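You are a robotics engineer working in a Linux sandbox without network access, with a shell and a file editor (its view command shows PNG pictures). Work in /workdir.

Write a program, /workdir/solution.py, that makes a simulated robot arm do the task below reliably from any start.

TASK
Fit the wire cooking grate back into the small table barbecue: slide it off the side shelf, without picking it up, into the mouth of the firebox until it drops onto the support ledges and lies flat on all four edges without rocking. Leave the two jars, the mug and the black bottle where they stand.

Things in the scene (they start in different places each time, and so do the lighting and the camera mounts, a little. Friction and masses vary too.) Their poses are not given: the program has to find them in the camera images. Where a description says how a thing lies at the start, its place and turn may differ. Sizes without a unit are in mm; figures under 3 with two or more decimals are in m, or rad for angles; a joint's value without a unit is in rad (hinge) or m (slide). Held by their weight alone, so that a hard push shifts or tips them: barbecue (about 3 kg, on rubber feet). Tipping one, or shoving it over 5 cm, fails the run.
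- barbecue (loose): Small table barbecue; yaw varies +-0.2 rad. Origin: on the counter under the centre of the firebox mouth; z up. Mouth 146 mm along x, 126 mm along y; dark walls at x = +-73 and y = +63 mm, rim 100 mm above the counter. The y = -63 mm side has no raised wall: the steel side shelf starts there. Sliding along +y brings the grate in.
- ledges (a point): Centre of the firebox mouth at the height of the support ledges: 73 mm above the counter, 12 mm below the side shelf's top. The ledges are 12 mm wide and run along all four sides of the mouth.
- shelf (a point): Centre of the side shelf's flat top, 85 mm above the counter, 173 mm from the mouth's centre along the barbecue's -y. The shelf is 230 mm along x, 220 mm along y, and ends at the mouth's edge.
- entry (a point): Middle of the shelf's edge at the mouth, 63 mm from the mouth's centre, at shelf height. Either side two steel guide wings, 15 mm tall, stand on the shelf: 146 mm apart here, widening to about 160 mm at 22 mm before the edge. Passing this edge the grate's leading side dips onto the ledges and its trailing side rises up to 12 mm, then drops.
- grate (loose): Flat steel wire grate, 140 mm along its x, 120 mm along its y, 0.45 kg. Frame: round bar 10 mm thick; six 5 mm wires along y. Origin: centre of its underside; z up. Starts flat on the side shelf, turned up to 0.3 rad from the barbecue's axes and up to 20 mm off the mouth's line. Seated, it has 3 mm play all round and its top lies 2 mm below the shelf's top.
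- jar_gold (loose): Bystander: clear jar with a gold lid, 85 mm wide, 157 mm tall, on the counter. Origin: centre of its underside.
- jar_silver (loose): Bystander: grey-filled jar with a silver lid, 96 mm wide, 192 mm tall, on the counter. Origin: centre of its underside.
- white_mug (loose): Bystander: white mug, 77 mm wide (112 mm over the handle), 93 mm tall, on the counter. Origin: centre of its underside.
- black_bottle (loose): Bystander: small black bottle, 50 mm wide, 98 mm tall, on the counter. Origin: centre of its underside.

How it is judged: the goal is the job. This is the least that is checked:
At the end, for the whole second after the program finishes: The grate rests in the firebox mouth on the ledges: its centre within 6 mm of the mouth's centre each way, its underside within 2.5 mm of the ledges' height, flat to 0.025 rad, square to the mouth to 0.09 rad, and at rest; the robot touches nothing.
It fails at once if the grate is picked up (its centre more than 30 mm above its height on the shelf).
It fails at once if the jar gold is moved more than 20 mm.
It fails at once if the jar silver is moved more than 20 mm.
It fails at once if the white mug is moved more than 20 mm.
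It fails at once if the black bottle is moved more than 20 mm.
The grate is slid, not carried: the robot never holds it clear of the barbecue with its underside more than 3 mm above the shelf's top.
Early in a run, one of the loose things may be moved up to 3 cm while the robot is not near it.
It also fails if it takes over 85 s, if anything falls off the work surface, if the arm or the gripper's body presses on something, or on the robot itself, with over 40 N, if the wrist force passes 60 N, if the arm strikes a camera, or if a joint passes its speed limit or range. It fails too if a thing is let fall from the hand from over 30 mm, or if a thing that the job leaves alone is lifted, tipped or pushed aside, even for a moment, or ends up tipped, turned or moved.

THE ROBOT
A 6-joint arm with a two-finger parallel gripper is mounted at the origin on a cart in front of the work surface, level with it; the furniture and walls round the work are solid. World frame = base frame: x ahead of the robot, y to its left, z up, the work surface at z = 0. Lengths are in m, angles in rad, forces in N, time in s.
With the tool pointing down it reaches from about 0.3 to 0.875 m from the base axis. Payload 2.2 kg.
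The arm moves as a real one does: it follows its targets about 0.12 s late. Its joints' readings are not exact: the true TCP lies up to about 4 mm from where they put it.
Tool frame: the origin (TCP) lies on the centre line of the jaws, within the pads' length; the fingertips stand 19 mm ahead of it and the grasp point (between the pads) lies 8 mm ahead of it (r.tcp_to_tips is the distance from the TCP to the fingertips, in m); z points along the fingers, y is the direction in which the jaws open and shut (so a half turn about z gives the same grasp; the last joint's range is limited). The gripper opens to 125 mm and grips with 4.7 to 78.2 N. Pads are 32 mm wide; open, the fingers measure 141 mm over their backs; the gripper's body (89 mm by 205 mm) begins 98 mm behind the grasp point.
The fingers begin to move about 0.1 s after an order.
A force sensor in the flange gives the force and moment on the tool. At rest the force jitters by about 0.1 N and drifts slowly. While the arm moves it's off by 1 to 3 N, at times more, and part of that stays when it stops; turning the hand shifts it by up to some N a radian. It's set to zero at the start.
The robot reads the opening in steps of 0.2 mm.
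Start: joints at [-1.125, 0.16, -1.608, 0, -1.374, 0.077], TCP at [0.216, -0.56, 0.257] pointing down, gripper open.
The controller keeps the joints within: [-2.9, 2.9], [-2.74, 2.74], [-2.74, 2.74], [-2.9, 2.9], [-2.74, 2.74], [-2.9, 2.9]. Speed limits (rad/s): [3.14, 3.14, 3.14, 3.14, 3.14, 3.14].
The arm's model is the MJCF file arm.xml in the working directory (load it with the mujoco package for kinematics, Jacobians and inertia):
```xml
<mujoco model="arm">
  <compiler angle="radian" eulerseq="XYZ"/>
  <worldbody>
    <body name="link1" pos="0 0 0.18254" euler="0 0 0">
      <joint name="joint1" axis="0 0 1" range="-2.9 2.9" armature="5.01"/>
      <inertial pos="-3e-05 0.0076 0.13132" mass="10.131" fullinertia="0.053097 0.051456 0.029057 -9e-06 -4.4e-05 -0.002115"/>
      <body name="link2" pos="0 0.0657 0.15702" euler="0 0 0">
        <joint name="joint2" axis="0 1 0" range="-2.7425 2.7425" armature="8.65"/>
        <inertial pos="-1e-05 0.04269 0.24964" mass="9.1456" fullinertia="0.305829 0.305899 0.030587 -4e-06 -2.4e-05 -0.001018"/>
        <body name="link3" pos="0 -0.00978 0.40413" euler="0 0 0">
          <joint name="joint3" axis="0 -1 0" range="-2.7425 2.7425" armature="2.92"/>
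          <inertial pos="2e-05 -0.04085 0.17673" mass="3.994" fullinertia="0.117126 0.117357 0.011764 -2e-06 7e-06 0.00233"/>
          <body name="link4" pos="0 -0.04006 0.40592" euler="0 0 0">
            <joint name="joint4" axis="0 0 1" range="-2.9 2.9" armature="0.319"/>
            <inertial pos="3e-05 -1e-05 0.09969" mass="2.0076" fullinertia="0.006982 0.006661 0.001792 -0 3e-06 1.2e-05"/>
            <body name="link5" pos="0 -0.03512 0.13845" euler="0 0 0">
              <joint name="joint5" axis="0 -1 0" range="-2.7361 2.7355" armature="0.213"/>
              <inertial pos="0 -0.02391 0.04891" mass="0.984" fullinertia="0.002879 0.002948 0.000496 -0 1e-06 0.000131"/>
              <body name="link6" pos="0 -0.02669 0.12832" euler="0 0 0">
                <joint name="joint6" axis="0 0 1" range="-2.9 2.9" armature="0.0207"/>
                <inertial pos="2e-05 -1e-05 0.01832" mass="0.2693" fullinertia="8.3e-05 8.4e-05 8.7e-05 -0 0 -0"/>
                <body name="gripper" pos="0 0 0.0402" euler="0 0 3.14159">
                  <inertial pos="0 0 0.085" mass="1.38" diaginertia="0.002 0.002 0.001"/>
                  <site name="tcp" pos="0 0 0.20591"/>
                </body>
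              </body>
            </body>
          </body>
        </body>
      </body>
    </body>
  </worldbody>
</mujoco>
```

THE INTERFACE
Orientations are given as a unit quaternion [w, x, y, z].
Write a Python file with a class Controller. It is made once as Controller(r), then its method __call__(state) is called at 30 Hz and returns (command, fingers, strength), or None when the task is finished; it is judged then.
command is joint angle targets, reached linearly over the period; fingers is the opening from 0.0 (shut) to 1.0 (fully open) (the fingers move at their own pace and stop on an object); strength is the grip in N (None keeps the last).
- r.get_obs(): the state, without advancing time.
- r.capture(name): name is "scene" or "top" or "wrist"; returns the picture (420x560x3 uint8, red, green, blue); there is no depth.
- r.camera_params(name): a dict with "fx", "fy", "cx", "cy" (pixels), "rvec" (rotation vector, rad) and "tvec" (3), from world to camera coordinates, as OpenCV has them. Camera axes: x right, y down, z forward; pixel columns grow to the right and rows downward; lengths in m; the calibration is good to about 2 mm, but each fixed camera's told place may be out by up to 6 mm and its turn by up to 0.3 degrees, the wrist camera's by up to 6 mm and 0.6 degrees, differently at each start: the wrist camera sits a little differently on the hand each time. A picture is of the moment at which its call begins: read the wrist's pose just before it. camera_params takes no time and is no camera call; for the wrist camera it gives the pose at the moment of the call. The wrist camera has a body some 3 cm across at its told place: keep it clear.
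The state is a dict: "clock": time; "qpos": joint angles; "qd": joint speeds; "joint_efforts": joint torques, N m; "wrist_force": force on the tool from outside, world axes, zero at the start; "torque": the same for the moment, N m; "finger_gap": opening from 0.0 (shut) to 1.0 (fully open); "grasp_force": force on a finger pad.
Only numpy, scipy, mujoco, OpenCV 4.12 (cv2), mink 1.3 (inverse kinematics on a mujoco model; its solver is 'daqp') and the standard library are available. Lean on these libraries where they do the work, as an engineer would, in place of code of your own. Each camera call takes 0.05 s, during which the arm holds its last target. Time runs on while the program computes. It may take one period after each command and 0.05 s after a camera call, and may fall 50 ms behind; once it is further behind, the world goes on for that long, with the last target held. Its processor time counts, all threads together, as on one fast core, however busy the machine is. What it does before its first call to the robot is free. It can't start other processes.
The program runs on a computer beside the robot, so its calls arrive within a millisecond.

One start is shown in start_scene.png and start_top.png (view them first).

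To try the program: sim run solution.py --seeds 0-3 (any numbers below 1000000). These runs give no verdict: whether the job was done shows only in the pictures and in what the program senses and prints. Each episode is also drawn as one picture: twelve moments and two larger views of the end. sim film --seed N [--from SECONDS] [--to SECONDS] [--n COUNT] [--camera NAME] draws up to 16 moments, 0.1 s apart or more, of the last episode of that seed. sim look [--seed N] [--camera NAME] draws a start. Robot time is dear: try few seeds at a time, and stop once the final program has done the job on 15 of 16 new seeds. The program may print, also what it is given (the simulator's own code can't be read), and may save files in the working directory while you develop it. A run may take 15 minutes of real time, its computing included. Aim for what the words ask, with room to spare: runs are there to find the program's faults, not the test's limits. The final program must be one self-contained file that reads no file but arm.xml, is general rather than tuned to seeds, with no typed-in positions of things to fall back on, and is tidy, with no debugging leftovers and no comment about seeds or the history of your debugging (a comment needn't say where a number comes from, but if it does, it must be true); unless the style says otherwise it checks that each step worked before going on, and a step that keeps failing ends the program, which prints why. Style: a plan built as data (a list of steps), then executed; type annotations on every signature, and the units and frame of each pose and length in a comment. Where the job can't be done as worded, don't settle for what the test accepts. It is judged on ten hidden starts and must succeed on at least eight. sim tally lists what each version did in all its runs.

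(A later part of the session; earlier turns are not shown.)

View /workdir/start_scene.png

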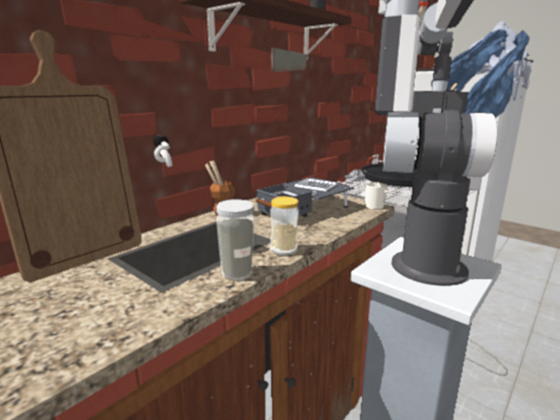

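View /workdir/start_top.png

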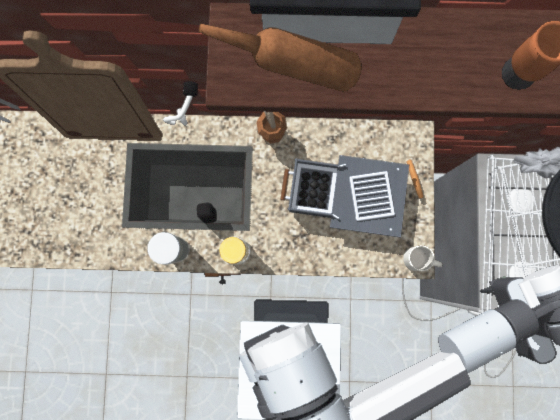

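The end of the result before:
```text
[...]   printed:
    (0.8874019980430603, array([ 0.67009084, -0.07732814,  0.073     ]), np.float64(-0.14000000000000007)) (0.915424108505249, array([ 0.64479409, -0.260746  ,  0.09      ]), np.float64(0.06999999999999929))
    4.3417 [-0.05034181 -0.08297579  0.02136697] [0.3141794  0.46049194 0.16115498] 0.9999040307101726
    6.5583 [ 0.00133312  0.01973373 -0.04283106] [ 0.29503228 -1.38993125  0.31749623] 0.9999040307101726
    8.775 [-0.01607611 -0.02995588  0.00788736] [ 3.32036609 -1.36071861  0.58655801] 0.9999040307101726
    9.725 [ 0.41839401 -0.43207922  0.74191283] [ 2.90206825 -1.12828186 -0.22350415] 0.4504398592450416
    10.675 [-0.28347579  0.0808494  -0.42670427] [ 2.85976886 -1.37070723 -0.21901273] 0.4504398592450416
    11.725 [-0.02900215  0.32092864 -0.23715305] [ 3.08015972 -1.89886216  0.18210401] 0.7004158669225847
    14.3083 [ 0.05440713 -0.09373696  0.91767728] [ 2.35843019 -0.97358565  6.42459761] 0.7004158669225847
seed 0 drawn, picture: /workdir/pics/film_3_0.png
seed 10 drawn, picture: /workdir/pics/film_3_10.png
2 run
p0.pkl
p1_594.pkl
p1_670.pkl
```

```bash
cd /workdir; python -c "
import pickle,cv2,numpy as np
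np.set_printoptions(precision=4,suppress=True,linewidth=150)
for n,o in ((594,'m.png'),(670,'m2.png')):
    top,b,g,V,L=pickle.load(open(f'd/p1_{n}.pkl','rb'))
    im=[v[0][...,::-1] for v in V]
    cv2.imwrite(o,np.vstack([np.hstack(im[:3]),np.hstack(im[3:6])]))
    L=np.array(L); k=L[:,3].argmin(); print(L[k-14:k+14][:,[0,3,6,7,8,9]])
"
```

View /workdir/m.png

View /workdir/m2.png

View /workdir/pics/film_3_10.png

```text
[[ 15.2083   0.1052   0.106   -5.3503 -12.2741   0.2963]
 [ 15.2417   0.105    0.1058  -4.9198 -11.9391   0.2581]
 [ 15.275    0.1048   0.1056  -5.0114 -12.1855   0.2403]
 [ 15.3083   0.1046   0.1054  -5.1714 -12.1524   0.2023]
 [ 15.3417   0.1044   0.1052  -5.2883 -12.1312   0.0627]
 [ 15.375    0.1042   0.105   -5.0276 -12.273    0.0965]
 [ 15.4083   0.104    0.1048  -5.137  -12.3504   0.2967]
 [ 15.4417   0.1038   0.1046  -5.2898 -12.1665   0.142 ]
 [ 15.475    0.1036   0.1044  -5.2678 -12.2099  -0.0871]
 [ 15.5083   0.1034   0.1042  -5.3271 -12.2618   0.0147]
 [ 15.5417   0.1032   0.104   -5.3014 -12.31     0.1086]
 [ 15.575    0.103    0.1038  -5.185  -12.4895   0.358 ]
 [ 15.6083   0.1028   0.1037  -4.9705 -12.2063   1.3244]
 [ 15.6417   0.1026   0.1037  -5.0215 -11.994    1.4883]
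 [ 15.675    0.1024   0.1036  -4.8967 -11.8687   2.6416]
 [ 15.7083   0.1024   0.1036  -5.1833 -11.3713   3.6836]
 [ 15.7417   0.1024   0.1036  -5.3549 -11.4421   4.5058]
 [ 15.775    0.1024   0.1036  -5.7562 -11.1842   5.1691]
 [ 15.8083   0.1024   0.1035  -5.8572 -11.4124   6.2882]
 [ 15.8417   0.1024   0.1035  -5.9191 -10.9285   6.3257]
 [ 15.875    0.1024   0.1035  -5.9475 -11.0996   6.9162]
 [ 15.9083   0.1024   0.1035  -6.066  -10.7691   6.5536]
 [ 15.9417   0.1024   0.1035  -5.9652 -10.848    6.556 ]
 [ 15.975    0.1024   0.1035  -6.1393 -10.7633   6.6779]
 [ 16.0083   0.1024   0.1035  -5.9444 -10.9066   6.626 ]
 [ 16.0417   0.1024   0.1035  -5.9918 -11.1968   6.5947]
 [ 16.075    0.1024   0.1035  -6.1118 -10.9686   6.8289]
 [ 16.1083   0.1026   0.1035  -6.0543 -11.0951   6.3674]]
[[13.4083  0.115   0.1158  3.1781 -1.7538  0.3049]
 [13.4417  0.1148  0.1156  3.1584 -1.5358  0.1819]
 [13.475   0.1146  0.1154  3.4076 -1.6807  0.0701]
 [13.5083  0.1144  0.1152  3.0844 -1.5552  0.3802]
 [13.5417  0.1142  0.115   3.3334 -1.7629  0.6059]
 [13.575   0.114   0.1148  3.3147 -1.3747  0.6228]
 [13.6083  0.1138  0.1146  3.0844 -1.6021  0.461 ]
 [13.6417  0.1136  0.1144  3.1516 -1.693   0.7391]
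 [13.675   0.1134  0.1142  2.7075 -1.5545  0.4751]
 [13.7083  0.1132  0.114   3.1259 -1.6869  0.4668]
 [13.7417  0.113   0.1138  2.9281 -1.6865  0.3681]
 [13.775   0.1128  0.1136  3.1585 -1.7522  0.5234]
 [13.8083  0.1126  0.1135  3.0328 -1.799   1.3904]
 [13.8417  0.1124  0.1135  3.1304 -1.7807  1.9309]
 [13.875   0.1122  0.1134  2.8633 -1.4695  2.3736]
 [13.9083  0.1122  0.1134  3.1929 -1.3733  3.4293]
 [13.9417  0.1122  0.1133  2.7365 -1.4384  3.9382]
 [13.975   0.1122  0.1133  2.7672 -1.1759  4.4576]
 [14.0083  0.1122  0.1132  2.3731 -1.2556  5.1048]
 [14.0417  0.1122  0.1132  2.4276 -1.3635  5.4757]
 [14.075   0.1122  0.1132  2.3153 -1.1978  5.8974]
 [14.1083  0.1122  0.1131  2.3718 -0.977   6.1073]
 [14.1417  0.1122  0.1131  2.4094 -1.2452  6.3211]
 [14.175   0.1122  0.1131  2.3704 -0.8635  6.3073]
 [14.2083  0.1122  0.1131  2.4775 -0.997   6.2314]
 [14.2417  0.1122  0.1131  2.4317 -1.2208  6.269 ]
 [14.275   0.1122  0.1131  2.3864 -0.9347  6.3703]
 [14.3083  0.1124  0.1131  2.3584 -0.9736  6.4246]]
```

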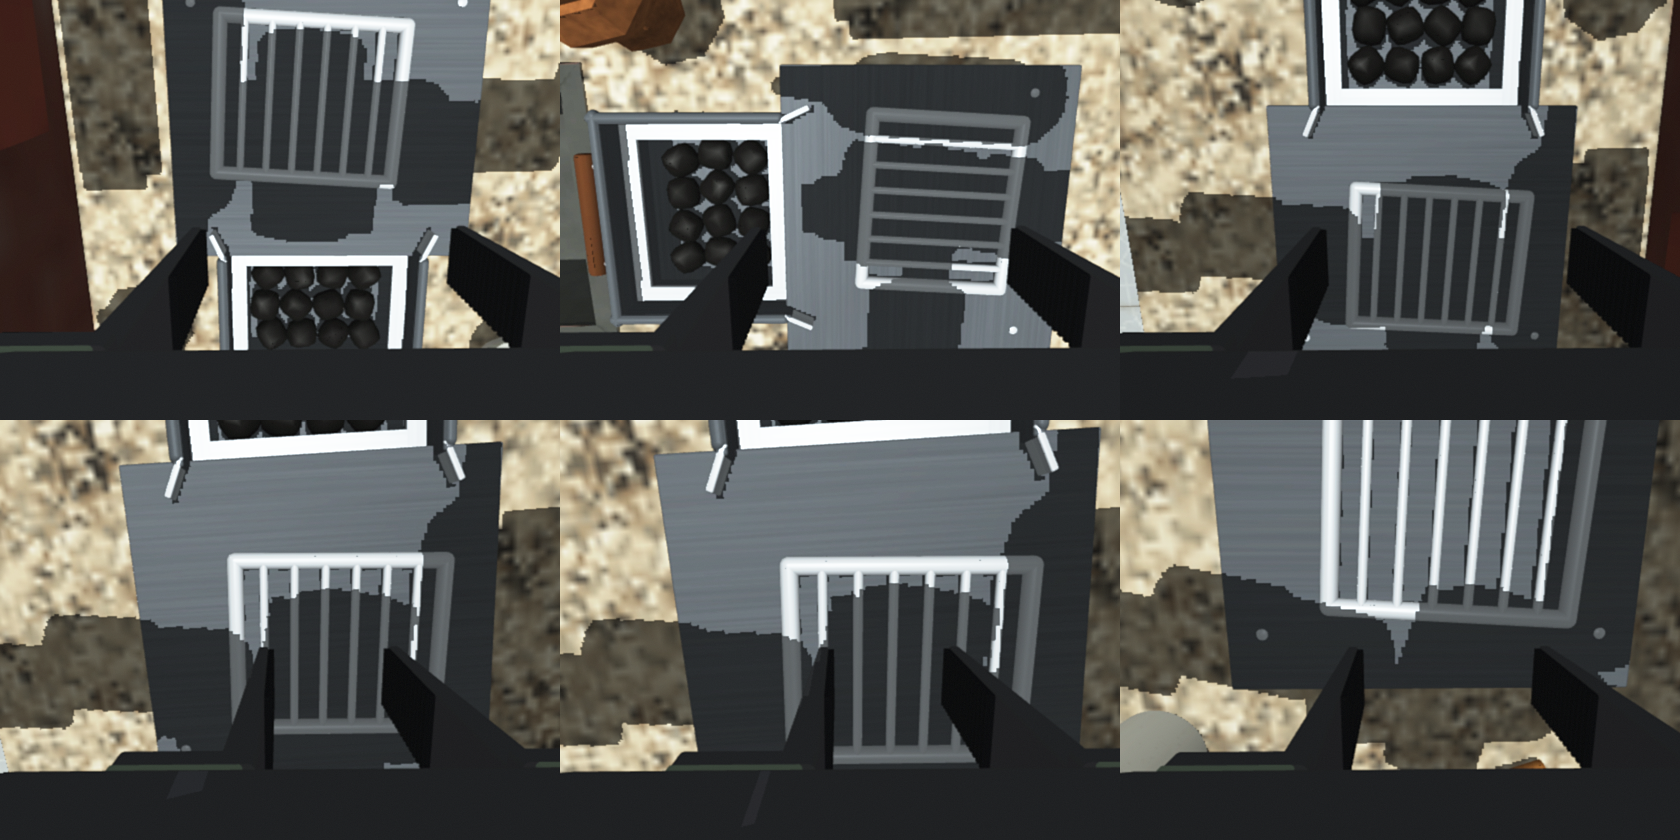

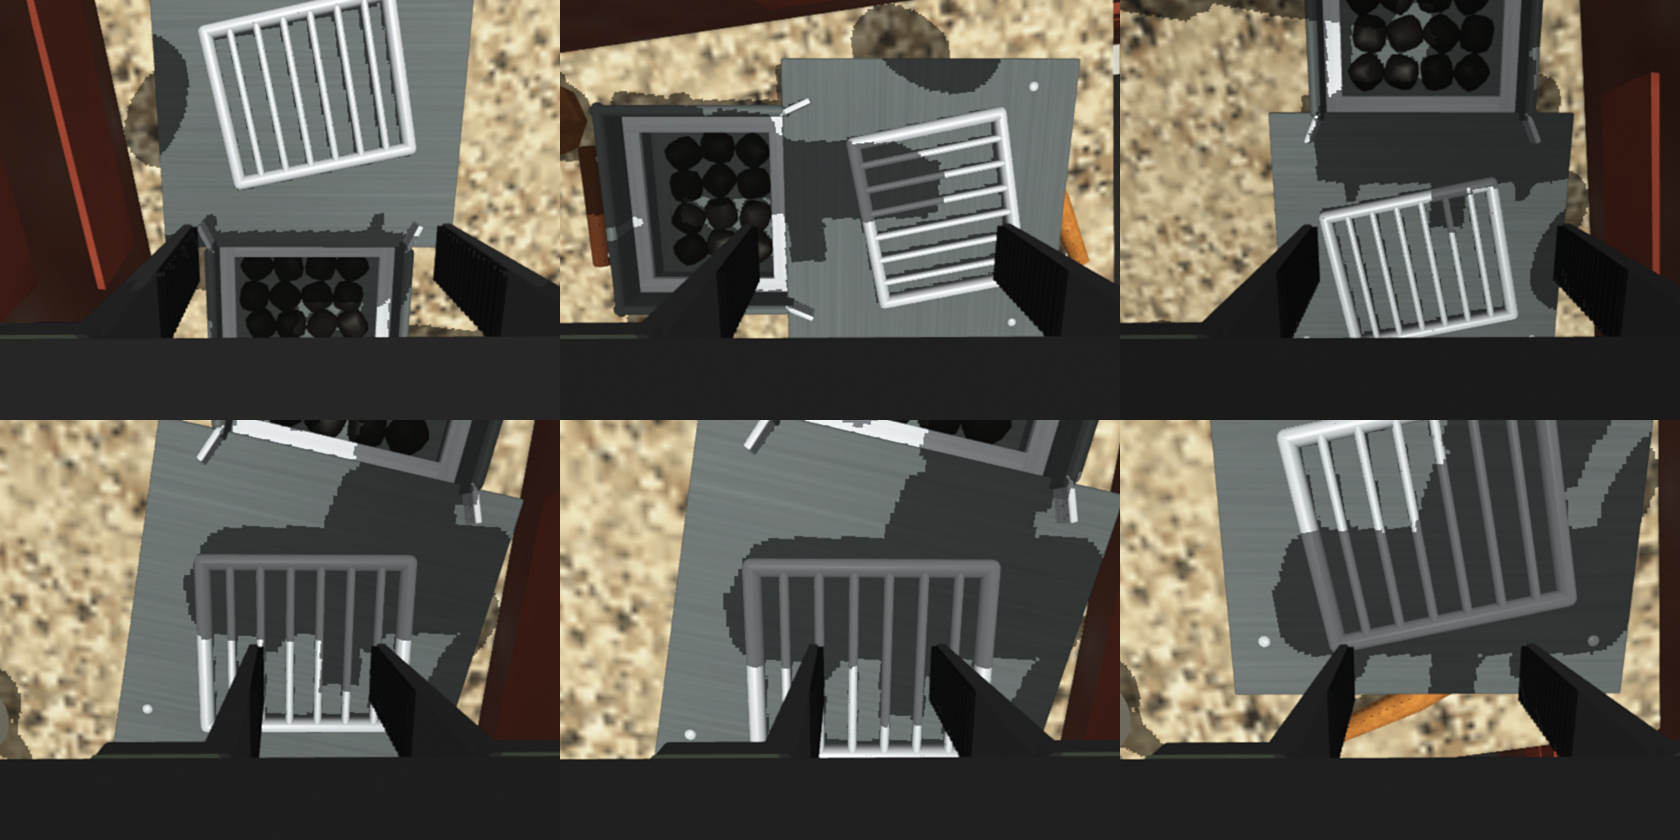

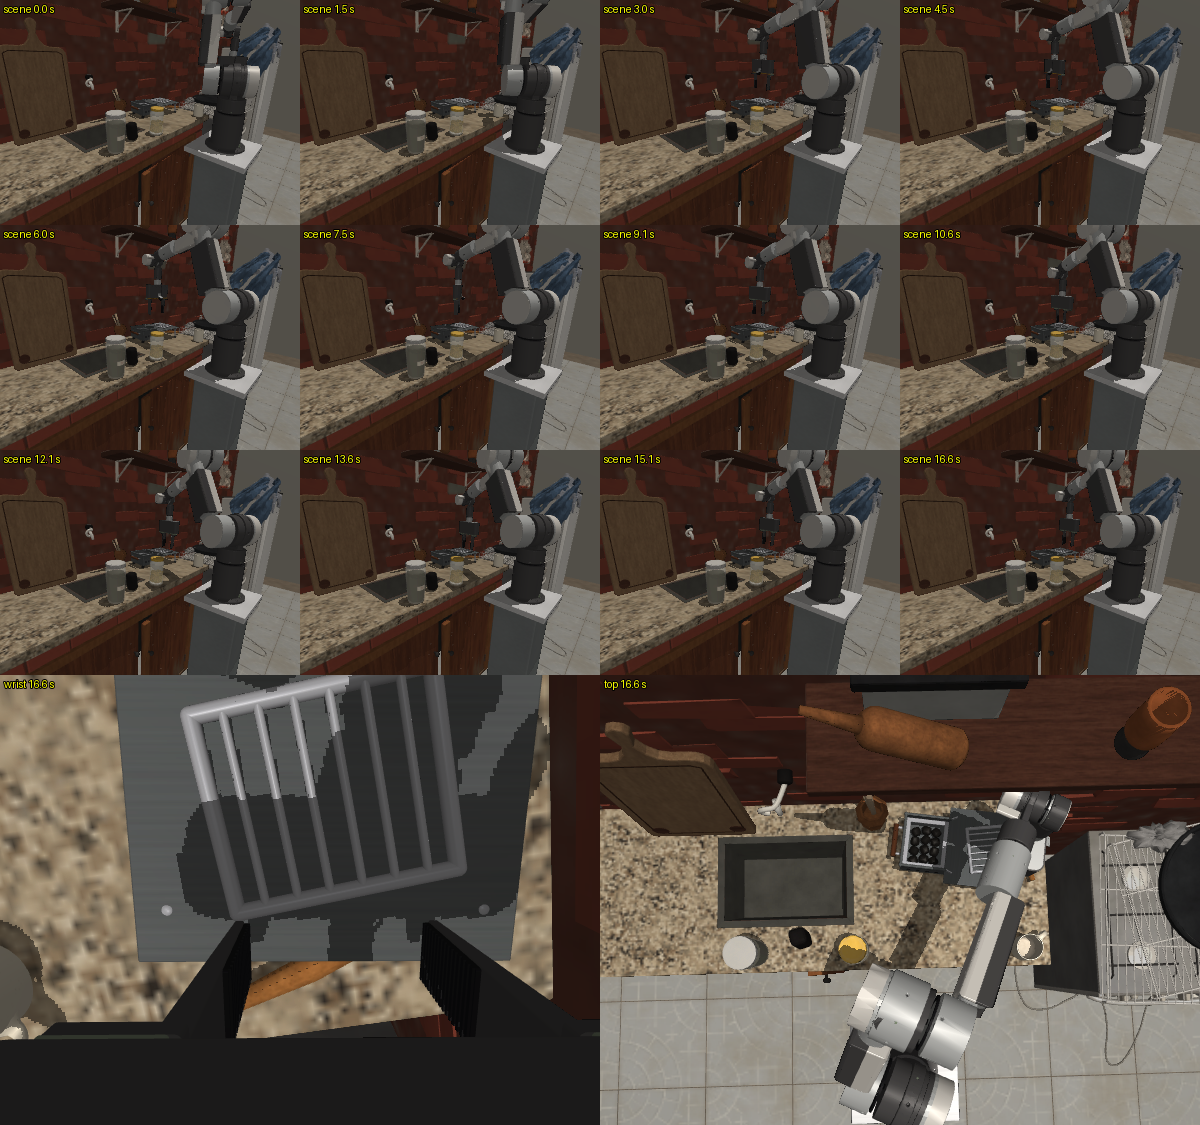

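```bash
cd /workdir; cat > solution.py <<'E'
"""Slide the cooking grate off the barbecue's side shelf into the firebox.

The top camera finds the barbecue roughly. Several wrist pictures then fix the barbecue, the grate
and the wrist camera's own mounting. The fingertips go down between the wires, pinch two of them,
and slide the grate, still lying on the shelf, square and centred in between the guide wings. They
let go and push its trailing bar until it drops onto the ledges. Last, the seat is checked by
sight and by touch.

Units are m, rad, N and s. Frames:
  world     the robot's base frame, as the joint readings give it;
  barbecue  origin on the counter under the mouth's centre, z up, the shelf towards -y;
  grate     origin at the centre of its underside, z up, wires along y;
  tool      origin at the TCP, z along the fingers, y along the jaws, wrist camera on the +x side.
A Pose is a 4x4 matrix that takes points from a thing's own frame to the world frame.
"""
from __future__ import annotations

from dataclasses import dataclass
from typing import Any, Callable, Generator, Sequence

import cv2
import mink
import mujoco
import numpy as np
from scipy.optimize import least_squares
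from scipy.spatial.transform import Rotation

Pose = np.ndarray
Motion = Generator[None, None, Any]  # yields once per control period

# Barbecue, m, barbecue frame.
MOUTH_HALF = (0.073, 0.063)
LEDGE_WIDTH = 0.012
LEDGE_Z = 0.073
SHELF_Z = 0.085
SHELF_Y = -0.173  # centre of the shelf
SHELF_HALF = (0.115, 0.110)
WING_LENGTH = 0.022

# Grate, m, grate frame.
GRATE_HALF = (0.070, 0.060)
BAR_RADIUS = 0.005
WIRE_RADIUS = 0.0025
WIRE_PITCH = 2 * (GRATE_HALF[0] - BAR_RADIUS) / 7
WIRE_X = (np.arange(6) - 2.5) * WIRE_PITCH
WIRE_Z = 0.005

# Gripper, m, tool frame.
FULL_OPENING = 0.125
FINGER_THICKNESS = 0.008
PAD_HALF_WIDTH = 0.016
BODY_Z = -0.090  # where the gripper's body begins

#MOTION_CONSTANTS


class StepFailed(Exception):
    """A step did not have the effect it should."""


# ---------------------------------------------------------------------------------- geometry

def planar(x: float = 0.0, y: float = 0.0, z: float = 0.0, yaw: float = 0.0) -> Pose:
    """An upright pose at x, y, z (m), turned by yaw (rad), in its parent's frame."""
    return rigid((x, y, z), (0.0, 0.0, yaw))


def rigid(shift: Sequence[float], turn: Sequence[float]) -> Pose:
    """The pose with this translation (m) and rotation vector (rad), in its parent's frame."""
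    pose = np.eye(4)
    pose[:3, :3] = cv2.Rodrigues(np.array(turn, dtype=float))[0]
    pose[:3, 3] = shift
    return pose


def transform(pose: Pose, points: np.ndarray) -> np.ndarray:
    """Points (m) given in the pose's own frame, expressed in its parent's frame."""
    return points @ pose[:3, :3].T + pose[:3, 3]


def yaw_of(pose: Pose) -> float:
    """Heading (rad) of the pose's x axis in its parent's frame."""
    return float(np.arctan2(pose[1, 0], pose[0, 0]))


def relative(frame: Pose, pose: Pose) -> tuple[float, float, float]:
    """x, y (m) and yaw (rad) of a pose in the given frame."""
    local = np.linalg.inv(frame) @ pose
    return float(local[0, 3]), float(local[1, 3]), yaw_of(local)


# ------------------------------------------------------------------------------------ vision

@dataclass
class Picture:
    """A picture and the camera that took it."""
    shade: np.ndarray  # log brightness, so that contrast is alike in light and in shadow
    clear: np.ndarray  # True where the gripper is not in the way
    lens: np.ndarray   # 3x3 camera matrix, pixels
    camera: Pose       # told camera pose, world frame

    def project(self, points: np.ndarray, mount: Pose) -> np.ndarray:
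        """Pixels of world points (m); mount is the true camera's pose in the told one's frame."""
        rays = transform(np.linalg.inv(self.camera @ mount), points) @ self.lens.T
        return rays[..., :2] / rays[..., 2:]

    def rectify(self, plane: Pose, size: tuple[int, int], pixel: float, mount: Pose) -> np.ndarray:
        """The plane's z = 0 face seen square on: centred on its origin, `pixel` m per pixel."""
        view = np.linalg.inv(self.camera @ mount) @ plane
        grid = np.array([[pixel, 0, -pixel * (size[0] - 1) / 2],
                         [0, pixel, -pixel * (size[1] - 1) / 2], [0, 0, 1]])
        return cv2.warpPerspective(self.shade, self.lens @ view[:3, [0, 1, 3]] @ grid, size,
                                   flags=cv2.INTER_LINEAR | cv2.WARP_INVERSE_MAP,
                                   borderMode=cv2.BORDER_REPLICATE)


def make_picture(image: np.ndarray, params: dict[str, Any]) -> Picture:
    """Wrap a colour image and its camera parameters."""
    shade = np.log(image.min(axis=2).astype(np.float32) + 20.0)
    lens = np.array([[params["fx"], 0, params["cx"]], [0, params["fy"], params["cy"]], [0, 0, 1]])
    camera = np.linalg.inv(rigid(params["tvec"], params["rvec"]))
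    return Picture(shade, np.ones(shade.shape, bool), lens, camera)


def mask_gripper(picture: Picture, tool: Pose, opening: float, tips: float) -> None:
    """Mark what the gripper hides. tool: world frame; opening and tips (ahead of the TCP): m."""
    hidden = np.zeros(picture.shade.shape, np.uint8)
    for side in (-1, 1):
        corners = np.array([(x, side * (opening / 2 + y), z)  # m, tool frame
                            for x in (-PAD_HALF_WIDTH, PAD_HALF_WIDTH)
                            for y, z in ((0, tips), (FINGER_THICKNESS, tips),
                                         (0, BODY_Z), (0.025, BODY_Z))])
        pixels = picture.project(transform(tool, corners), np.eye(4))
        cv2.fillConvexPoly(hidden, cv2.convexHull(pixels.astype(np.int32)), 1)
    hidden[int(0.8 * hidden.shape[0]):] = 1  # the body fills the bottom of the picture
    picture.clear = cv2.dilate(hidden, np.ones((25, 25), np.uint8)) == 0


def inside(x: np.ndarray, y: np.ndarray, half: Sequence[float], inset: float = 0.0) -> np.ndarray:
    """Whether points lie in a centred rectangle of these half sizes less an inset (all m)."""
    return (np.abs(x) < half[0] - inset) & (np.abs(y) < half[1] - inset)


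def paint_firebox(x: np.ndarray, y: np.ndarray) -> np.ndarray:
    """Brightness at x, y (m, barbecue frame): charcoal, bright ledges, grey surroundings."""
    return np.select([inside(x, y, MOUTH_HALF, LEDGE_WIDTH), inside(x, y, MOUTH_HALF)],
                     [0.0, 1.0], 0.35)


def paint_grate(x: np.ndarray, y: np.ndarray) -> np.ndarray:
    """Brightness at x, y (m, grate frame): bright frame and wires on a darker ground."""
    wire = np.abs(x[..., None] - WIRE_X).min(axis=-1) < WIRE_RADIUS
    return 1.0 * (inside(x, y, GRATE_HALF) & (wire | ~inside(x, y, GRATE_HALF, 2 * BAR_RADIUS)))


@dataclass
class Template:
    """How a thing looks from above, for a search that needs no close first guess."""
    paint: Callable[[np.ndarray, np.ndarray], np.ndarray]
    half: tuple[float, float]  # m, own frame
    height: float              # m, own frame, of the painted plane
    detail: float              # m; slower changes of brightness are put down to shadows

    def search(self, picture: Picture, guess: Pose, reach: tuple[float, float], turn: float,
               mount: Pose) -> tuple[Pose, float]:
        """Best pose (world) within reach (m) and turn (rad) of the guess, and its correlation."""
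        pixel, fine = 0.002, 4  # m per pixel; samples per pixel when painting

        def sharpen(shade: np.ndarray) -> np.ndarray:
            detail = shade - cv2.GaussianBlur(shade, (0, 0), self.detail / pixel)
            return detail / np.sqrt(cv2.GaussianBlur(detail ** 2, (0, 0), 0.015 / pixel) + 0.005)

        counts = [round(h / pixel) * fine for h in self.half]
        grid = np.meshgrid(*(np.arange(-n, n + 1) * pixel / fine for n in counts))
        painted = cv2.GaussianBlur(self.paint(*grid).astype(np.float32), (0, 0), 0.8 * fine)
        pattern = sharpen(np.ascontiguousarray(painted[::fine, ::fine]))
        margin = [round(r / pixel) for r in reach]
        size = (pattern.shape[1] + 2 * margin[0], pattern.shape[0] + 2 * margin[1])
        best, best_score = guess, -1.0
        for yaw in np.linspace(-turn, turn, 2 * round(turn / 0.03) + 1):
            flat = picture.rectify(guess @ planar(z=self.height, yaw=yaw), size, pixel, mount)
            scores = cv2.matchTemplate(sharpen(flat), pattern, cv2.TM_CCOEFF_NORMED)
            _, score, _, place = cv2.minMaxLoc(scores)
            if score > best_score:
                x, y = (np.array(place) - margin) * pixel
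                best, best_score = guess @ planar(yaw=yaw) @ planar(x, y), score
        return best, best_score


FIREBOX_TEMPLATE = Template(paint_firebox, (0.082, 0.072), LEDGE_Z, 0.020)
GRATE_TEMPLATE = Template(paint_grate, (0.078, 0.068), WIRE_Z, 0.008)


@dataclass
class Outline:
    """Short straight pieces of a thing's edges and bars, for an exact fit. m, own frame."""
    centre: np.ndarray
    along: np.ndarray   # unit vector along each piece
    radius: np.ndarray  # of a bright round bar; 0 for an edge that is brighter on its left

    @staticmethod
    def of(lines: Sequence[tuple[Sequence[float], Sequence[float], float]]) -> Outline:
        """Cut lines (start, end, radius) into pieces about 8 mm long."""
        pieces = []
        for start, end, radius in lines:
            span = np.subtract(end, start)
            length = np.linalg.norm(span)
            count = round(length / 0.008)
            pieces += [(start + span * (i + 0.5) / count, span / length, radius)
                       for i in range(count)]
        return Outline(*(np.array(column) for column in zip(*pieces)))


def barbecue_outline() -> Outline:
    """The ledges' inner edges and the shelf's edge at the mouth."""
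    x, y = MOUTH_HALF[0] - LEDGE_WIDTH, MOUTH_HALF[1] - LEDGE_WIDTH
    corners = [(-x, y, LEDGE_Z), (x, y, LEDGE_Z), (x, -y, LEDGE_Z), (-x, -y, LEDGE_Z)]
    lines = [(corners[i - 1], corners[i], 0.0) for i in range(4)]
    lines.append(((-x, -MOUTH_HALF[1], SHELF_Z), (x, -MOUTH_HALF[1], SHELF_Z), 0.0))
    return Outline.of(lines)


def grate_outline() -> Outline:
    """The axes of the four frame bars and of the six wires."""
    x, y = GRATE_HALF[0] - BAR_RADIUS, GRATE_HALF[1] - BAR_RADIUS
    free = y - 2 * BAR_RADIUS
    lines = [((w, -free, WIRE_Z), (w, free, WIRE_Z), WIRE_RADIUS) for w in WIRE_X]
    for side in (-1, 1):
        lines.append(((side * x, -free, BAR_RADIUS), (side * x, free, BAR_RADIUS), BAR_RADIUS))
        lines.append(((-x, side * y, BAR_RADIUS), (x, side * y, BAR_RADIUS), BAR_RADIUS))
    return Outline.of(lines)


BARBECUE_OUTLINE = barbecue_outline()
GRATE_OUTLINE = grate_outline()


@dataclass
class Matches:
    """Where pieces of an outline were found in one picture."""
    picture: Picture
    centre: np.ndarray  # m, the thing's own frame
    normal: np.ndarray  # unit vectors across the pieces, in the picture
    offset: np.ndarray  # pixels, measured position along the normal
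    sought: int         # how many pieces were in view

    def errors(self, pose: Pose, mount: Pose) -> np.ndarray:
        """Misfit in pixels if the thing has this pose (world frame)."""
        pixels = self.picture.project(transform(pose, self.centre), mount)
        return np.sum(pixels * self.normal, axis=1) - self.offset


def match_outline(picture: Picture, outline: Outline, pose: Pose, mount: Pose,
                  reach: float) -> Matches:
    """Look for each piece up to `reach` m either side of where the pose (world frame) puts it."""
    def pixels(shift: np.ndarray | float) -> np.ndarray:
        return picture.project(transform(pose, outline.centre + shift), mount)

    centre = pixels(0.0)
    along = pixels(0.003 * outline.along) - centre
    left = pixels(0.001 * np.cross((0, 0, 1), outline.along)) - centre
    normal = along[:, ::-1] * (1, -1) / np.linalg.norm(along, axis=1, keepdims=True)
    normal *= np.sign(np.sum(normal * left, axis=1, keepdims=True))
    distance = np.linalg.norm(transform(pose, outline.centre) - picture.camera[:3, 3], axis=1)
    scale = picture.lens[0, 0] / distance  # pixels per m

    def profile(across: np.ndarray) -> np.ndarray:
        where = (centre[:, None, None] + across[:, :, None, None] * normal[:, None, None]
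                 + np.linspace(-1, 1, 7)[:, None] * along[:, None, None])
        where = where.reshape(len(centre), -1, 2).astype(np.float32)
        shade = cv2.remap(picture.shade, where, None, cv2.INTER_LINEAR)
        return shade.reshape(*across.shape, -1).mean(axis=2)

    def rise(across: np.ndarray) -> np.ndarray:
        return profile(across + 1.0) - profile(across - 1.0)

    trials = np.linspace(-reach, reach, 31) * scale[:, None]
    half = (outline.radius * scale)[:, None]
    up = np.maximum(rise(trials - half), 0.0)
    down = np.maximum(-rise(trials + half), 0.0)
    score = np.where(half > 0, np.sqrt(up * down), up)
    peak = score.max(axis=1, keepdims=True)
    near = np.abs(trials - np.take_along_axis(trials, score.argmax(axis=1)[:, None], 1)) < 1.5
    weight = np.maximum(score - 0.6 * peak, 0.0) * near + 1e-9
    shift = np.sum(weight * trials, axis=1) / weight.sum(axis=1)

    rows, columns = picture.shade.shape
    column, row = np.clip(centre, 0, (columns - 1, rows - 1)).astype(int).T
    in_view = (row > 10) & (column > 10) & (column < columns - 10) & picture.clear[row, column]
    found = in_view & (peak[:, 0] > 0.12)
    offset = np.sum(centre * normal, axis=1) + shift
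    return Matches(picture, outline.centre[found], normal[found], offset[found], int(in_view.sum()))


def agreement(matches: Sequence[Matches], pose: Pose, mount: Pose) -> float:
    """Share of the pieces in view that were found within 1.5 pixels of where the pose puts them."""
    good = sum(int(np.sum(np.abs(m.errors(pose, mount)) < 1.5)) for m in matches)
    return good / max(sum(m.sought for m in matches), 20)


@dataclass
class Scene:
    """What is known of the things and of the wrist camera."""
    barbecue: Pose  # world frame
    grate: Pose     # world frame
    mount: Pose     # the true wrist camera in the frame of the told one

    def nudged(self, change: np.ndarray) -> Scene:
        """The scene after a small change; NUDGE_SPREAD gives the order of the entries."""
        barbecue = self.barbecue @ rigid(change[[0, 1, 6]], change[[7, 8, 2]])
        grate = (barbecue @ np.linalg.inv(self.barbecue) @ self.grate
                 @ planar(change[3], change[4], 0.0, change[5]))
        return Scene(barbecue, grate, self.mount @ rigid(change[9:12], change[12:15]))


# Expected size of each unknown of the fit, m and rad.
NUDGE_SPREAD = np.array([0.03, 0.03, 0.2,       # barbecue x, y, yaw
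                         0.03, 0.03, 0.2,       # grate x, y, yaw on the shelf
                         0.002, 0.002, 0.002,   # counter's height and tilts, from joint errors
                         0.004, 0.004, 0.004,   # wrist camera's place
                         0.007, 0.007, 0.007])  # wrist camera's turn
GRATE_ONLY = np.arange(3, 6)
BOTH_THINGS = np.arange(6)
EVERYTHING = np.arange(len(NUDGE_SPREAD))


def match_scene(picture: Picture, scene: Scene, reach: float) -> tuple[Matches, Matches]:
    """Matches of the barbecue and of the grate, up to `reach` m from where the scene has them."""
    return (match_outline(picture, BARBECUE_OUTLINE, scene.barbecue, scene.mount, reach),
            match_outline(picture, GRATE_OUTLINE, scene.grate, scene.mount, reach))


def solve_scene(matches: Sequence[tuple[Matches, Matches]], prior: Scene,
                free: np.ndarray) -> Scene:
    """Robust least squares over the `free` entries of a nudge to the prior."""
    def scene_at(values: np.ndarray) -> Scene:
        change = np.zeros(len(NUDGE_SPREAD))
        change[free] = values * NUDGE_SPREAD[free]
        return prior.nudged(change)

    def misfit(values: np.ndarray) -> np.ndarray:
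        scene = scene_at(values)
        parts = [values]
        for barbecue, grate in matches:
            parts += [barbecue.errors(scene.barbecue, scene.mount),
                      grate.errors(scene.grate, scene.mount)]
        return np.concatenate(parts)

    values = np.zeros(len(free))
    for loss in ("soft_l1", "cauchy"):
        values = least_squares(misfit, values, loss=loss, f_scale=0.7, ftol=1e-4, max_nfev=25).x
    return scene_at(values)


def refine(picture: Picture, scene: Scene, free: np.ndarray) -> Scene:
    """Fit a scene that is already right to a few mm to one picture."""
    for reach in (0.006, 0.003):
        scene = solve_scene([match_scene(picture, scene, reach)], scene, free)
    return scene


def find_grate(picture: Picture, scene: Scene) -> tuple[Pose, float]:
    """Search the whole shelf for the grate: its pose (world frame) and correlation."""
    guess = scene.barbecue @ planar(0.0, SHELF_Y, SHELF_Z)
    return GRATE_TEMPLATE.search(picture, guess, (0.06, 0.07), 0.48, scene.mount)


def calibrate(pictures: Sequence[Picture], rough: Scene) -> tuple[Scene, float]:
    """Fit things and camera to all the wrist pictures; also gives the worst picture's agreement."""
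    matches = []
    for picture in pictures:
        barbecue, _ = FIREBOX_TEMPLATE.search(picture, rough.barbecue, (0.045, 0.045), 0.06,
                                              rough.mount)
        alone = Scene(barbecue, rough.grate, rough.mount)
        alone.grate, _ = find_grate(picture, alone)
        matches.append(match_scene(picture, refine(picture, alone, EVERYTHING), 0.003))
    scene = solve_scene(matches, rough, EVERYTHING)
    matches = [match_scene(picture, scene, 0.002) for picture in pictures]
    scene = solve_scene(matches, rough, EVERYTHING)
    worst = min(min(agreement([barbecue], scene.barbecue, scene.mount),
                    agreement([grate], scene.grate, scene.mount)) for barbecue, grate in matches)
    return scene, worst

#CONTROL
E
cat > t1.py <<'E'
import pickle,time,numpy as np,cv2,solution as S
from solution import *
np.set_printoptions(precision=4,suppress=True,linewidth=170)
def draw(im,p,sc,tool=None,op=None,k=2):
    o=cv2.resize((255*(im[...,::-1]/255.)**.6).astype('u1'),None,fx=k,fy=k,interpolation=cv2.INTER_CUBIC)
    o[cv2.resize((~p.clear).astype('u1'),None,fx=k,fy=k)>0,0]+=30
    P=lambda q:tuple(((q+.5)*k-.5).round().astype(int))
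    for m,pose in zip(match_scene(p,sc,.002),(sc.barbecue,sc.grate)):
        for q,e in zip(p.project(transform(pose,m.centre),sc.mount),m.errors(pose,sc.mount)): cv2.circle(o,P(q),2,(0,200,0) if abs(e)<1.5 else (0,0,255),-1)
    if tool is not None:
        for q in p.project(transform(tool,np.array([(x,s*(op/2+y),.019) for x in(-.016,.016) for s in(-1,1) for y in(0,.008)])),sc.mount): cv2.circle(o,P(q),2,(0,255,255),-1)
    return o
if __name__=='__main__':
  for n,out in((594,'m.png'),(670,'m2.png')):
    top,b,g,V,L=pickle.load(open(f'd/p1_{n}.pkl','rb'))
    tp=make_picture(*top); t=time.time()
    B,s1=FIREBOX_TEMPLATE.search(tp,planar(.58,0),(.27,.35),.3,np.eye(4)); sc=Scene(B,B,np.eye(4)); sc.grate,s2=find_grate(tp,sc)
    print(s1,s2,relative(np.eye(4),B),relative(B,sc.grate),time.time()-t)
    ps=[];T=[]
    for im,c,P,R,f in V:
        p=make_picture(im,c); tool=np.eye(4); tool[:3,:3]=R; tool[:3,3]=P; mask_gripper(p,tool,f*.125,.019); ps.append(p); T.append(tool)
    for p in ps[:3]:
        b2,s=FIREBOX_TEMPLATE.search(p,B,(.045,.045),.06,np.eye(4)); g2,s2=find_grate(p,sc); print(' ',s,np.array(relative(B,b2)),s2,np.array(relative(sc.grate,g2)))
    t=time.time(); c,w=calibrate(ps[:3],sc); print(w,time.time()-t); print(c.barbecue,c.mount,relative(c.barbecue,c.grate),sep='\n')
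    for p in ps[:6]:
        r=refine(p,c,GRATE_ONLY); m=match_scene(p,c,.002); print(np.array(relative(c.grate,r.grate))*1e3,agreement(m[:1],c.barbecue,c.mount),agreement(m[1:],c.grate,c.mount),m[0].sought,m[1].sought)
    m=match_scene(ps[4],c,.002)[1]; e=m.errors(c.grate,c.mount)*np.sign(m.normal[:,0]); print([round(float(np.median(e[abs(m.centre[:,0]-w)<1e-6])),2) for w in [-.065,*WIRE_X,.065]])
    im=[draw(V[i][0],ps[i],c,T[i],V[i][4]*.125) for i in(0,1,2,4)]
    cv2.imwrite(out,np.vstack([np.hstack(im[:2]),np.hstack(im[2:])]))
E
OMP_NUM_THREADS=1 python t1.py 2>&1 | grep -v Warn
```

View /workdir/m.png

```text
0.7801578640937805 0.885881245136261 (0.5943536464749157, 0.011574663402152912, -0.02999999999999997) (0.01361502352021604, -0.17982869933032347, -0.05999999999999999) 0.19821596145629883
  0.566677987575531 [-0.01   0.006  0.   ] 0.8161751627922058 [-0.01   0.002  0.   ]
  0.7186248302459717 [-0.012  0.     0.   ] 0.7870891690254211 [-0.012 -0.002  0.   ]
  0.5641539692878723 [-0.0079 -0.0022  0.03  ] 0.7849488854408264 [-0.006 -0.006  0.   ]
0.8083333333333333 0.46166515350341797
[[ 0.9997  0.0244  0.0002  0.5861]
 [-0.0244  0.9997  0.001   0.0129]
 [-0.0002 -0.001   1.      0.0004]
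 [ 0.      0.      0.      1.    ]]
[[ 1.     -0.0048 -0.0021 -0.0006]
 [ 0.0048  0.9999 -0.009  -0.0012]
 [ 0.0022  0.009   1.      0.0016]
 [ 0.      0.      0.      1.    ]]
(0.01274352225465869, -0.18172196937758703, -0.05582189845155789)
[ 0.0105 -0.0466 -2.0061] 0.8409090909090909 0.8083333333333333 44 120
[-0.0407  0.1471  0.8213] 0.8913043478260869 0.918918918918919 46 111
[ 0.0606 -0.09    2.3645] 0.8409090909090909 0.9629629629629629 44 108
[ 0.9087 -0.0131 -0.7999] 0.9655172413793104 0.6623376623376623 29 77
[ 1.3654 -0.2827 -0.5143] 0.25 0.27941176470588236 15 68
[2.0002 0.202  1.8018] 0.0 0.19791666666666666 0 96
[-2.73, -0.93, -1.72, -2.6, -3.09, -3.4, -3.35, -2.16]
0.7984068989753723 0.9013911485671997 (0.6693130673152938, -0.07822516223526663, -0.15) (0.0025015187981530795, -0.18473637097668974, 0.20999999999999994) 0.18153023719787598
  0.49518510699272156 [ 0.002  0.    -0.   ] 0.7474320530891418 [0.002 0.    0.   ]
  0.6457493901252747 [-0.006 -0.    -0.   ] 0.6816344857215881 [-0.006  0.004  0.   ]
  0.5391106009483337 [-0.006 -0.006 -0.   ] 0.7100101709365845 [-0.008 -0.004  0.   ]
0.8482142857142857 0.46654510498046875
[[ 0.99    0.1401  0.0138  0.6655]
 [-0.1404  0.9899  0.0184 -0.0823]
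 [-0.0111 -0.0201  0.9997 -0.0002]
 [ 0.      0.      0.      1.    ]]
[[ 1.     -0.0026  0.0025  0.0031]
 [ 0.0026  1.     -0.0019 -0.0017]
 [-0.0025  0.002   1.     -0.0054]
 [ 0.      0.      0.      1.    ]]
(0.00029572604560723637, -0.18359013684759057, 0.20704319000526028)
[-0.0085 -0.0862 -1.3157] 1.0 0.8482142857142857 46 112
[-0.0198  0.0704  1.7985] 1.0 0.9813084112149533 48 107
[ 0.0305  0.0706 -0.1289] 1.0 0.9117647058823529 46 102
[ 0.7462  0.3737 -1.504 ] 0.7142857142857143 0.691358024691358 28 81
[ 1.0877  0.2478 -2.6208] 0.7142857142857143 0.5 21 68
[ 1.1611  1.0067 -4.9155] 0.0 0.31683168316831684 0 101
[-2.17, 0.34, -0.53, -1.16, -2.21, -2.81, -3.42, -1.7]
```

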